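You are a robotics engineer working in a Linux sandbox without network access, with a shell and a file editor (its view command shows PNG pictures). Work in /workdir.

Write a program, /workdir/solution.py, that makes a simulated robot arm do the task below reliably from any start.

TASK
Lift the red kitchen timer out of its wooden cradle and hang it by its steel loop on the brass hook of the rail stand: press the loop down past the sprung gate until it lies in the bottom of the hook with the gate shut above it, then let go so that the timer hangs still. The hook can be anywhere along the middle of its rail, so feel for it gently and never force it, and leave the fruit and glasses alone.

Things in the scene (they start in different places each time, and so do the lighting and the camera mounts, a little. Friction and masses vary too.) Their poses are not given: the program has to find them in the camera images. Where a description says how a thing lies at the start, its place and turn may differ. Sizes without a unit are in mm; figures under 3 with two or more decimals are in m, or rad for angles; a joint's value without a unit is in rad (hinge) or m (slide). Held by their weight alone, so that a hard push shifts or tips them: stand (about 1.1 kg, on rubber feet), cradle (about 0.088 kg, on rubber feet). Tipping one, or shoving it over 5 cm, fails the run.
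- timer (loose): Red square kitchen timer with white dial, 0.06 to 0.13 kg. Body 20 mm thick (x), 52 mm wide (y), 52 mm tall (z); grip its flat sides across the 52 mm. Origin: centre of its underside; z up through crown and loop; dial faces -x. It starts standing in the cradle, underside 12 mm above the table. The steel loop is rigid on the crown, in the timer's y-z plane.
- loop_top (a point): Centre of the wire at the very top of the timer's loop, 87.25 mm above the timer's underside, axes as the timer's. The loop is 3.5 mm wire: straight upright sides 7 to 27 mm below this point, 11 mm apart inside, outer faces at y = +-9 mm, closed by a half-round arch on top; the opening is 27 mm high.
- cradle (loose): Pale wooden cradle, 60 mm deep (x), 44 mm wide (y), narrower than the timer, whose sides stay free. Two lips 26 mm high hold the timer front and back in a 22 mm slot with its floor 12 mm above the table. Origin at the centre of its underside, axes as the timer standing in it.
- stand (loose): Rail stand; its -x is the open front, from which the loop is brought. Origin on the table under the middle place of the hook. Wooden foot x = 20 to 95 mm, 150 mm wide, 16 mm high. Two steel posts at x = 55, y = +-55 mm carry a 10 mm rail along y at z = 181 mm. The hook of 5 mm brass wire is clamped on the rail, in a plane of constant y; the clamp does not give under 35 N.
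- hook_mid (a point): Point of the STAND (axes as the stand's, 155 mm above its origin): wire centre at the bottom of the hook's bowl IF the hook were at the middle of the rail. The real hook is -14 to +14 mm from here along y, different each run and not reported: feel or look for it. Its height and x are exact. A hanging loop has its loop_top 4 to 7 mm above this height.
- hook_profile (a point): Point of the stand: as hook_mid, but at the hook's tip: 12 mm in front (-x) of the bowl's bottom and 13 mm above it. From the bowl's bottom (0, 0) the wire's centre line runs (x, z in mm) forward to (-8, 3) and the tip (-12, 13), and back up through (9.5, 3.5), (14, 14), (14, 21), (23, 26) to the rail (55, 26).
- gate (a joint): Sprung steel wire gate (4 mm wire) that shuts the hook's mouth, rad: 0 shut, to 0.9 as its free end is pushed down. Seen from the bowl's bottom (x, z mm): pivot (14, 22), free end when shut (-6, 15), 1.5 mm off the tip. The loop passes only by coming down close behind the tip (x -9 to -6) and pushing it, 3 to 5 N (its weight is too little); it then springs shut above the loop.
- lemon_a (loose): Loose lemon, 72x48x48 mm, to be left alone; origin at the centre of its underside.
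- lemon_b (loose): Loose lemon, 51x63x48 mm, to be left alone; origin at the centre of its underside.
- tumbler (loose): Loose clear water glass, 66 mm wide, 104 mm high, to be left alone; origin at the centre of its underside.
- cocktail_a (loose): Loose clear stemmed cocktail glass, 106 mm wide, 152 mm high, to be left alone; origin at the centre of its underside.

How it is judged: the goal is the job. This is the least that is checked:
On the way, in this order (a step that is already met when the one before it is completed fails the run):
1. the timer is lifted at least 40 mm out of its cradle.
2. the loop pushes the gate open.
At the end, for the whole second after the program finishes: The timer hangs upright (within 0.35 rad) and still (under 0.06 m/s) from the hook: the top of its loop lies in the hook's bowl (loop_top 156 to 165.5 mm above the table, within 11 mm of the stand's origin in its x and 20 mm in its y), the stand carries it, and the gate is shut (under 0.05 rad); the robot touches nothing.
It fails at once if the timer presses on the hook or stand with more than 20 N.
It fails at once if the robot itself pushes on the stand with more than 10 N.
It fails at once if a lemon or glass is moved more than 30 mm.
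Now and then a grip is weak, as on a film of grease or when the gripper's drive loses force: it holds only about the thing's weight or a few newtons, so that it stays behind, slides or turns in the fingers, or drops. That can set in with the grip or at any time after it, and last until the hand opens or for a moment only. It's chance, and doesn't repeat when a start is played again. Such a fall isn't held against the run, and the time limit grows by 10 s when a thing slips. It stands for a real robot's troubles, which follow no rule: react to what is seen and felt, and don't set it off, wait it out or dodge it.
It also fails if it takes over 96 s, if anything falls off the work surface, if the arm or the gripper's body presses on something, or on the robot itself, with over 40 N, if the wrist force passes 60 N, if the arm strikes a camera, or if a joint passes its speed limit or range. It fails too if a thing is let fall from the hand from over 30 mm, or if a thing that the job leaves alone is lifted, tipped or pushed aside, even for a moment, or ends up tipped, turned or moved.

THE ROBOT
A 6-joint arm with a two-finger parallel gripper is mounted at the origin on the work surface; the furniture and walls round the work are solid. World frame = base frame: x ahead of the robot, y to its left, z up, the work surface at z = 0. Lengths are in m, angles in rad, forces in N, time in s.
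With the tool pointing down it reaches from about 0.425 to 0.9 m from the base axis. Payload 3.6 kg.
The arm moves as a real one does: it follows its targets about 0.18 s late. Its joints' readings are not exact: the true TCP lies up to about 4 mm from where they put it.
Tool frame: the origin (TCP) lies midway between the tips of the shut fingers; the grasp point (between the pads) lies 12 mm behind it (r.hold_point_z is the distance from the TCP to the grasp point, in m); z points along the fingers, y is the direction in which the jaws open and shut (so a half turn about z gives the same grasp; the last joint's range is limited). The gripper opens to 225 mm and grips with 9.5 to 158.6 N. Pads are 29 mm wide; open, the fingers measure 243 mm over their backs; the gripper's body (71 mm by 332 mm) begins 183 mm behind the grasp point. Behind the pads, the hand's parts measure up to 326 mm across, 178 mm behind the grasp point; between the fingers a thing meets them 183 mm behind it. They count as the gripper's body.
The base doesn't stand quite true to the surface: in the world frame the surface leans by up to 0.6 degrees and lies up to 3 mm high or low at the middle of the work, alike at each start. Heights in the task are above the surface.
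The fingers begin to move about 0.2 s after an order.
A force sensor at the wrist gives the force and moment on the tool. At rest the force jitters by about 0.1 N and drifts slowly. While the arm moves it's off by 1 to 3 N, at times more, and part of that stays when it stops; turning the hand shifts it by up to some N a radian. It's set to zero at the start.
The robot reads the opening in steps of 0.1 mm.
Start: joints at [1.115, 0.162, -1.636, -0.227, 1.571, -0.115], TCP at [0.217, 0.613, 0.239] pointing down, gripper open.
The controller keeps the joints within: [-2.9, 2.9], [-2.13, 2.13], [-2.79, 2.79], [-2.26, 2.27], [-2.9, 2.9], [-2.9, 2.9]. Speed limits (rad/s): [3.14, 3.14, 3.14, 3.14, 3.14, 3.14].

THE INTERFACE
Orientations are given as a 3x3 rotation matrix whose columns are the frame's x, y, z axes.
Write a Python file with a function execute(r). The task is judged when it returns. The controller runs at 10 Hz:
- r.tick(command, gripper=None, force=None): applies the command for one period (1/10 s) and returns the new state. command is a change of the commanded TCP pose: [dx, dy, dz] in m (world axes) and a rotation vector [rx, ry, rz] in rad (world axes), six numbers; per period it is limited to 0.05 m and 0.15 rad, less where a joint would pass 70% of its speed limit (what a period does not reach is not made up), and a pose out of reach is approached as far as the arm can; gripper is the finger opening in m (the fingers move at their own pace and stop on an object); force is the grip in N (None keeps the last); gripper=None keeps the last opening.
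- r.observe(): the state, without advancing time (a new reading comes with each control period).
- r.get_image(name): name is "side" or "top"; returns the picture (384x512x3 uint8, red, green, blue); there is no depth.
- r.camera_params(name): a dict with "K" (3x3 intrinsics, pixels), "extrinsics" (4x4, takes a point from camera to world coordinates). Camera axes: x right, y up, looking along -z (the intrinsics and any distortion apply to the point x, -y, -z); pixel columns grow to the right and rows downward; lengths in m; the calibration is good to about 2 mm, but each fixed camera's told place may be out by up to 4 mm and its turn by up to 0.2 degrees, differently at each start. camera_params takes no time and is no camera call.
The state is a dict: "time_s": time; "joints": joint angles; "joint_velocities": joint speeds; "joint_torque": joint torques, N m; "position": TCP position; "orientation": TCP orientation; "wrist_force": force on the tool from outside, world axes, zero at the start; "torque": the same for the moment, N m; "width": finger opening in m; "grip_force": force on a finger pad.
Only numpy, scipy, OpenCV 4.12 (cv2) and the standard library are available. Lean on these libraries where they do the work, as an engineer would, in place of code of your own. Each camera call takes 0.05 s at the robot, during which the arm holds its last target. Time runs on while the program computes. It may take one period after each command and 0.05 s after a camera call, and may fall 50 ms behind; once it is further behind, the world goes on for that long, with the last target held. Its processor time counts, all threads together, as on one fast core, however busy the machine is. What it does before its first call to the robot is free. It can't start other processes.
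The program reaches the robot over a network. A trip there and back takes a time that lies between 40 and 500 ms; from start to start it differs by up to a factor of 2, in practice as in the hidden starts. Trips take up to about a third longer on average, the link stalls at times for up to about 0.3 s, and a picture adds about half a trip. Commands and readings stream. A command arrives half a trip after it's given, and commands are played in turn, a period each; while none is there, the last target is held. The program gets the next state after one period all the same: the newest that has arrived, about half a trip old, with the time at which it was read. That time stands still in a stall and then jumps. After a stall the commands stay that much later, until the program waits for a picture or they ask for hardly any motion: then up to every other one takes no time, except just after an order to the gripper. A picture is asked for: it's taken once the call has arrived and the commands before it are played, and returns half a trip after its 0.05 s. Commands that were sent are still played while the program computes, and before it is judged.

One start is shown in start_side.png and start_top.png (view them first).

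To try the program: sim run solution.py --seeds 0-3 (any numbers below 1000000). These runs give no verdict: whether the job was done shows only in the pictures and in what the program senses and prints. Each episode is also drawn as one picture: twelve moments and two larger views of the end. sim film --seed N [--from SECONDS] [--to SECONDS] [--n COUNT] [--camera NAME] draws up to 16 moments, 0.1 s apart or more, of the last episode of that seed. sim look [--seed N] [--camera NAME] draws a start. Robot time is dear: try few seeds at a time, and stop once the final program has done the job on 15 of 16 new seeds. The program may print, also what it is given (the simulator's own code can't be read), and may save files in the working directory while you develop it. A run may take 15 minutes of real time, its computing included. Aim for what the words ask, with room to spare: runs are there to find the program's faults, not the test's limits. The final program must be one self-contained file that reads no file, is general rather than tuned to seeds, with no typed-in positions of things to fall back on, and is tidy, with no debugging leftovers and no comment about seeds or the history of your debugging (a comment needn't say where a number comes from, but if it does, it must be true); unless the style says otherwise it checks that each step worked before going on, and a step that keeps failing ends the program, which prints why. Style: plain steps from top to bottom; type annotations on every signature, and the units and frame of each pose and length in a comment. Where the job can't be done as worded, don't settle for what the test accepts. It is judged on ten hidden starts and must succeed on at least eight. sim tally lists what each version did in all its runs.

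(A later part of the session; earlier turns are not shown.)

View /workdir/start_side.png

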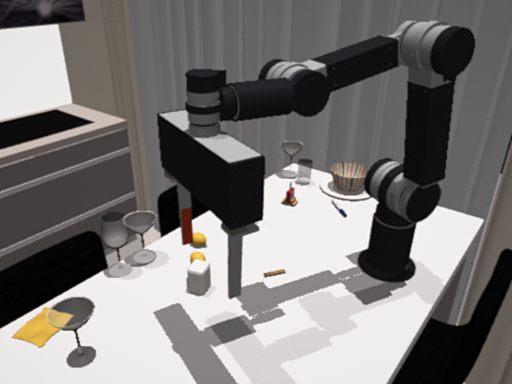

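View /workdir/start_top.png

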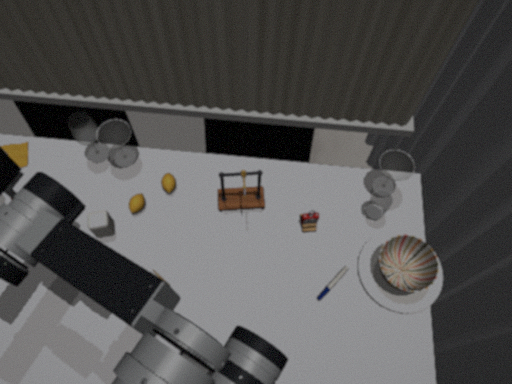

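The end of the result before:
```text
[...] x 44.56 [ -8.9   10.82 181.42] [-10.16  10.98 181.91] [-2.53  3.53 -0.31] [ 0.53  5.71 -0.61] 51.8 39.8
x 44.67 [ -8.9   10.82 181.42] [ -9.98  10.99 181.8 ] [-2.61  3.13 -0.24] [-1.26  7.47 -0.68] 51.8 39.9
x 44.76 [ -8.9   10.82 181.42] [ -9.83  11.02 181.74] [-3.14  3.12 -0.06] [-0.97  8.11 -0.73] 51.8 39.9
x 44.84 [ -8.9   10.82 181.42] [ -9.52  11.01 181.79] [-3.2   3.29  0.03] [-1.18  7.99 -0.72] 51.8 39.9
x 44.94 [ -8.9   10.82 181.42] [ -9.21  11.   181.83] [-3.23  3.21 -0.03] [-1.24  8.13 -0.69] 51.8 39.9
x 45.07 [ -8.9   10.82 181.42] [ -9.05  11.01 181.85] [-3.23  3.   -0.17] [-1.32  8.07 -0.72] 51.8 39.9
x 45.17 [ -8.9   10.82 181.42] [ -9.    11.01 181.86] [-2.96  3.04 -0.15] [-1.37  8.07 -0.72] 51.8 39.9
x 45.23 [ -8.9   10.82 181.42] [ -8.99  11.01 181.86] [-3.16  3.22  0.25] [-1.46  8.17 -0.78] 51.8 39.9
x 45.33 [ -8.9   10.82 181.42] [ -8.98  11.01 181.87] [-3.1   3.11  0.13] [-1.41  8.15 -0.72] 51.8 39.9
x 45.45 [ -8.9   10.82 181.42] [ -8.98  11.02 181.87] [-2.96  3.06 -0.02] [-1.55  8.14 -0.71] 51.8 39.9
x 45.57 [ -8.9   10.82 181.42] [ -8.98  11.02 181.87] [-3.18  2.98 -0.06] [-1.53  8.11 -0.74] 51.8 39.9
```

```bash
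cd /workdir; cat > solution.py <<'E'
"""Hang the kitchen timer by its loop on the gated hook of the rail stand."""
import itertools
from dataclasses import dataclass
from typing import Any, Callable, Optional

import cv2
import numpy as np
from scipy.optimize import least_squares
from scipy.spatial.transform import Rotation

cv2.setNumThreads(1)

Array = np.ndarray
MM = 1e-3
PERIOD = 0.1  # s
UP = np.array([0.0, 0.0, 1.0])
TOOL_DOWN = np.diag([1.0, -1.0, -1.0])

TIMER_WIDTH = 0.052
LOOP_TOP = 0.08725
CRADLE_FLOOR = 0.012
GRIP_DEPTH = 0.018
BOWL_HEIGHT = 0.155
OPENING = 0.082
GRIP_FORCE = 50.0
CLEAR_HEIGHT = 0.235
HOOK_WIRE = np.array([(-12, 13), (-8, 3), (0, 0), (9.5, 3.5), (14, 14)])
TOUCH = 4.25


class StepFailed(Exception):
    pass


def yaw_matrix(yaw: float) -> Array:
    return Rotation.from_rotvec(yaw * UP).as_matrix()


def project(camera: dict, points: Array) -> Array:
    pose = camera["extrinsics"]
    rays = ((points - pose[:3, 3]) @ pose[:3, :3] * [1, -1, -1]) @ camera["K"].T
    return rays[..., :2] / rays[..., 2:]


def unproject(camera: dict, pixel: Array, height: float) -> Array:
    pose = camera["extrinsics"]
    ray = pose[:3, :3] @ (np.linalg.solve(camera["K"], [*pixel, 1.0]) * [1, -1, -1])
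    return pose[:3, 3] + ray * (height - pose[2, 3]) / ray[2]


def box(x: tuple, y: tuple, z: tuple) -> Array:
    return np.array(list(itertools.product(x, y, z))) * MM


BOX_FACES = [[0, 1, 3, 2], [4, 6, 7, 5], [0, 4, 5, 1], [2, 3, 7, 6], [0, 2, 6, 4], [1, 5, 7, 3]]
TIMER = np.array([box((-10, 10), (-26, 26), (0, 52)), box((-10.5, -10), (-19, 19), (5, 45)), box((-5, 5), (-6, 6), (52, 60))])
CRADLED_TIMER = np.array([box((-30, 30), (-22, 22), (0, 12)), box((11, 19), (-22, 22), (12, 26)), *(TIMER + CRADLE_FLOOR * UP), box((-19, -11), (-22, 22), (12, 26))])
STAND = np.array([box((20, 95), (-75, 75), (2, 16)), box((50, 60), (-60, -50), (16, 181)), box((50, 60), (50, 60), (16, 181)), box((50, 60), (-60, 60), (176, 186))])
HOOK = np.array([box((47, 63), (-7, 7), (173, 189)), box((18, 47), (-2.5, 2.5), (179, 183)), box((-12, 14), (-2.5, 2.5), (168, 176))])


def placed(boxes: Array, pose: Array) -> Array:
    return boxes @ yaw_matrix(pose[2]).T + [pose[0], pose[1], 0.0]


def face_cover(camera: dict, boxes: Array, corner: Array, size: int) -> Array:
    fine = 4
    labels = np.zeros((size * fine, size * fine), np.uint8)
    faces = ((project(camera, boxes) - corner + 0.5) * fine - 0.5)[:, BOX_FACES].reshape(-1, 4, 2)
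    for label, face in enumerate(faces, 1):
        if cv2.contourArea(face.astype(np.float32), oriented=True) < 0:
            cv2.fillConvexPoly(labels, np.round(face * 16).astype(np.int32), label, shift=4)
    masks = [cv2.resize((labels == label).astype(np.float32), (size, size), interpolation=cv2.INTER_AREA)
             for label in np.flatnonzero(np.bincount(labels.ravel()))]
    return np.stack([cv2.GaussianBlur(mask, (0, 0), 0.7).ravel() for mask in masks], axis=1)


def fit_model(camera: dict, picture: Array, model: Callable[[Array], Array], guesses: list, step: Array, centre: Array, size: int) -> tuple[Array, float]:
    corner = np.round(project(camera, centre) - size / 2).astype(int)
    seen = picture[corner[1]:corner[1] + size, corner[0]:corner[0] + size].reshape(size * size, -1)

    def misfit(steps: Array, guess: Array) -> Array:
        cover = face_cover(camera, model(guess + steps * step), corner, size)
        colours = np.linalg.solve(cover.T @ cover + 0.01 * np.eye(cover.shape[1]), cover.T @ seen)
        return (cover @ colours - seen).ravel()

    def slopes(steps: Array, guess: Array) -> Array:
        return np.stack([(misfit(steps + d, guess) - misfit(steps - d, guess)) / 2 for d in np.eye(len(step))], axis=1)

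    fits = [least_squares(misfit, np.zeros(len(step)), slopes, args=(np.array(guess),), max_nfev=12, xtol=1e-2, ftol=1e-3) for guess in guesses]
    best = int(np.argmin([fit.cost for fit in fits]))
    return guesses[best] + fits[best].x * step, 2 * fits[best].cost / np.sum((seen - seen.mean(axis=0)) ** 2)


def take_picture(r: Any) -> Array:
    picture = np.mean([r.get_image("top") for _ in range(2)], axis=0).astype(np.float32)
    grey = picture.mean(axis=2)
    return picture / np.median(picture[grey > np.percentile(grey, 70)], axis=0)


def chroma(picture: Array) -> Array:
    return -np.diff(picture, axis=2)


def largest_blob(mask: Array, least_area: int, name: str) -> Array:
    closed = cv2.morphologyEx(mask.astype(np.uint8), cv2.MORPH_CLOSE, np.ones((3, 3)))
    count, _, stats, centres = cv2.connectedComponentsWithStats(closed)
    areas = stats[1:, cv2.CC_STAT_AREA]
    if count < 2 or areas.max() < least_area:
        raise StepFailed(f"the {name} is not to be seen")
    return centres[1 + np.argmax(areas)]


def hue_of(picture: Array) -> Array:
    return cv2.cvtColor(cv2.GaussianBlur(picture, (0, 0), 0.7), cv2.COLOR_RGB2HSV)[..., 0]


def find_stand(camera: dict, picture: Array) -> Array:
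    hue, colour = hue_of(picture), chroma(picture)
    foot = unproject(camera, largest_blob((hue > 12) & (hue < 34) & (colour[..., 0] > 0.12), 400, "stand"), 0.016)
    pose, misfit = fit_model(camera, colour, lambda p: placed(np.vstack([STAND, HOOK + [0, p[3], 0]]), p),
                             [[foot[0] - 0.0575, foot[1], 0.0, y] for y in (-0.01, 0.0, 0.01)],
                             np.array([MM, MM, 0.02, 2 * MM]), foot + 0.06 * UP, 72)
    print("stand", pose.round(4), misfit)
    return pose


def find_timer(camera: dict, picture: Array) -> Array:
    hue, colour = hue_of(picture), chroma(picture)
    top = unproject(camera, largest_blob(((hue < 10) | (hue > 345)) & (colour[..., 0] > 0.2), 40, "timer"), 0.06)
    pose, misfit = fit_model(camera, colour, lambda p: placed(CRADLED_TIMER, p),
                             [[top[0], top[1], yaw] for yaw in (-0.3, 0.3)], np.array([MM, MM, 0.04]), top - 0.02 * UP, 32)
    print("timer", pose.round(4), misfit)
    return pose


class Arm:
    def __init__(self, r: Any) -> None:
        self.r = r
        self.state = r.observe()
        self.target = self.state["position"].copy()
        self.turn = self.state["orientation"].copy()

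    def step(self, position: Array, turn: Optional[Array] = None) -> bool:
        turn = self.turn if turn is None else turn
        before = self.state["time_s"]
        self.state = self.r.tick([*(position - self.target), *Rotation.from_matrix(turn @ self.turn.T).as_rotvec()])
        self.target, self.turn = position.copy(), turn
        return self.state["time_s"] > before

    def grip(self, opening: float, force: float = GRIP_FORCE) -> None:
        self.state = self.r.tick([0.0] * 6, gripper=opening, force=force)

    def move(self, position: Array, turn: Optional[Array] = None, speed: float = 0.06) -> None:
        start, start_turn = self.target, self.turn
        spin = np.zeros(3) if turn is None else Rotation.from_matrix(turn @ start_turn.T).as_rotvec()
        duration = max(np.linalg.norm(position - start) / speed, np.linalg.norm(spin) / 1.0) * np.pi / 2
        for phase in np.linspace(0, np.pi, int(duration / PERIOD) + 4)[1:]:
            part = (1 - np.cos(phase)) / 2
            self.step(start + part * (position - start), Rotation.from_rotvec(part * spin).as_matrix() @ start_turn)

    def settle(self) -> Array:
        readings = []
        for _ in range(25):
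            if self.step(self.target):
                readings = readings[-2:] + [self.state]
            misses = [np.linalg.norm(s["position"] - self.target) for s in readings]
            if len(readings) == 3 and max(misses) < 1.5 * MM:
                return np.mean([s["wrist_force"] for s in readings], axis=0)
        raise StepFailed("the arm does not reach its target")

    def feel(self, goal: Array, speed: float = 0.003, limit: float = 1.2) -> Optional[Array]:
        rest = self.settle()
        start = self.target
        length = np.linalg.norm(goal - start)
        direction = (goal - start) / length
        free, touching = self.state["position"], []
        for count in range(1, int(length / speed / PERIOD) + 8):
            if not self.step(start + direction * min(count * speed * PERIOD, length)):
                continue
            if (rest - self.state["wrist_force"]) @ direction < limit:
                free, touching = self.state["position"], []
                continue
            touching.append(self.state["position"])
            if len(touching) == 2:
                contact = (free + touching[0]) / 2 - 0.2 * MM * direction
                self.step(contact - 2 * MM * direction)
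                return contact
        return None


@dataclass
class HookFrame:
    origin: Array
    axes: Array

    def tcp(self, x: float, y: float, z: float) -> Array:
        return self.origin + self.axes @ [x, y, z] * MM

    def loop(self, tcp: Array) -> Array:
        return self.axes.T @ (tcp - self.origin) / MM


def close_gently(arm: Arm) -> None:
    for opening in np.arange(OPENING, TIMER_WIDTH - 0.006, -0.002):
        arm.grip(opening)
    arm.grip(0.0)
    for _ in range(15):
        arm.step(arm.target)
        if arm.state["grip_force"] > 0.8 * GRIP_FORCE:
            break


def execute(r: Any) -> None:
    tag = getattr(r, "tag", lambda *a: None)
    camera = r.camera_params("top")
    picture = take_picture(r)
    stand, timer = find_stand(camera, picture), find_timer(camera, picture)
    arm = Arm(r)
    arm.grip(OPENING)
    arm.move(np.array([*timer[:2], CLEAR_HEIGHT]), yaw_matrix(timer[2]) @ TOOL_DOWN, 0.4)
    arm.move(np.array([*timer[:2], CRADLE_FLOOR + GRIP_DEPTH]), speed=0.25)
    arm.settle()
    tag("grip")
    close_gently(arm)
    tag("lift")
    arm.move(arm.target + 0.03 * UP, speed=0.08)
    arm.move(np.array([*timer[:2], CLEAR_HEIGHT]), speed=0.3)
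    axes = yaw_matrix(stand[2])
    hook = HookFrame(np.array([*stand[:2], BOWL_HEIGHT - LOOP_TOP + GRIP_DEPTH]) + axes[:, 1] * stand[3], axes)
    tag("carry", hook)
    arm.move(np.array([*hook.tcp(-38, 0, 0)[:2], CLEAR_HEIGHT]), axes @ TOOL_DOWN, 0.3)
    arm.move(hook.tcp(-38, 0, -14), speed=0.25)
    arm.move(hook.tcp(0, 0, -13))
    tag("z")
    under = hook.loop(arm.feel(hook.tcp(0, 0, 10)))
    hook.origin += (under[2] + TOUCH) * MM * UP
    tag("m", hook)
    arm.move(hook.tcp(0, 12, -7))
    print("shift", arm.feel(hook.tcp(0, 17.5, -7)))
    print("rise", arm.feel(hook.tcp(0, 17.5, 11), 0.008))
    tag("y")
    side = hook.loop(arm.feel(hook.tcp(0, 0, 11)))
    hook.origin += (side[1] - 11.5) * MM * axes[:, 1]
    tag("m", hook)
    arm.move(hook.tcp(0, 16, 11))
    arm.move(hook.tcp(-25, 16, 27))
    arm.move(hook.tcp(-25, 7.25, 27))
    tag("x")
    front = hook.loop(arm.feel(hook.tcp(-6, 7.25, 27)))
    hook.origin += (front[0] + 12 + TOUCH) * MM * axes[:, 0]
    ex, ey = under[0] - (front[0] + 12 + TOUCH), under[1] - (side[1] - 11.5)
    dz = np.interp(ex, *HOOK_WIRE.T) + 11.5 - np.sqrt(11.5 ** 2 - ey ** 2)
    hook.origin -= dz * MM * UP
    print("errors", front[0] + 12 + TOUCH, side[1] - 11.5, under[2] + TOUCH - dz, dz)
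    tag("thread", hook)
    arm.move(hook.tcp(-20, 0, 22.5))
    print("thread", arm.feel(hook.tcp(-7.5, 0, 22.5), 0.006))
    tag("press")
    rest = arm.settle()
    path = np.array([(-7.5, 22.5), (-7.5, 13.5), (-4.75, 6.3), (0, 4.25), (0, 2.5)])
    along = np.r_[0, np.cumsum(np.linalg.norm(np.diff(path, axis=0), axis=1))]
    for s in np.arange(0, along[-1], 0.3):
        arm.step(hook.tcp(np.interp(s, along, path[:, 0]), 0, np.interp(s, along, path[:, 1])))
        if np.linalg.norm(arm.state["wrist_force"] - rest) > 9:
            break
    for _ in range(8):
        arm.step(arm.target)
    tag("open")
    arm.grip(0.075)
    for _ in range(10):
        arm.step(arm.target)
    arm.move(hook.tcp(0, 0, 150), speed=0.15)
E
cat > wrap.py <<'E'

_execute=execute
def execute(r):
    import pickle,os,traceback
    class P:
        def __init__(s): s.L=[];s.t='';s.h=None;s.c=r.observe()['position'].copy();s.im=[]
        def tag(s,t,h=None):
            s.t=t
            if h is not None: s.h=(h.origin.copy(),h.axes.copy())
        def tick(s,c,**k):
            st=r.tick(c,**k); s.c=s.c+np.array(c[:3]); s.L.append(dict(st,cmd=s.c,tag=s.t,h=s.h)); return st
        def get_image(s,n):
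            im=r.get_image(n); s.im.append((n,im)); return im
        def __getattr__(s,n): return getattr(r,n)
    p=P()
    try: _execute(p)
    except Exception: traceback.print_exc(file=__import__('sys').stdout)
    k=len(os.listdir('data')); print('log',k)
    pickle.dump((p.L,p.im,{n:r.camera_params(n) for n in('top','side')}),open(f'data/r{k}.pkl','wb'))
E
cat > pl.py <<'E'
import pickle,sys,numpy as np
np.set_printoptions(precision=1,suppress=True,linewidth=200,floatmode='fixed',sign=' ')
L,_,_=pickle.load(open(f'data/r{sys.argv[1]}.pkl','rb'))
last=None
for s in L:
    if s['tag']!=last: last=s['tag'];f0=s['wrist_force'];t0=s['torque'];print('==',last,s['time_s'])
    O,Rs=s['h'] or (np.zeros(3),s['orientation']@np.diag([1,-1,-1]))
    if s['tag'] in sys.argv[2:]: print('%.2f'%s['time_s'],Rs.T@(s['cmd']-O)*1e3,Rs.T@(s['position']-O)*1e3,Rs.T@(s['wrist_force']-f0),Rs.T@(s['torque']-t0)*100,'%.1f %.1f'%(s['width']*1e3,s['grip_force']))
E
cat solution.py wrap.py > dev.py; sim run dev.py --seeds 4
```

```text
seed 4: ran (53.03 s, 0.45 s of it while the program computed)
  peaks (forces smoothed over 0.04 s; joint_speed as a share of its limit): {'wrist_N': 18.08, 'joint_speed': 0.22}
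  printed:
    stand [ 0.5214 -0.2147 -0.2039 -0.0033] 0.06887428003945302
    timer [ 0.611   0.0648 -0.4229] 0.06665899938977739
    shift None
    rise None
    errors 6.173571497737125 3.2342116422711626 -3.1328702988063446 2.6259378485288583
    thread None
    log 11
seed 4 drawn, picture: /workdir/pics/film_12_4.png
1 run
```

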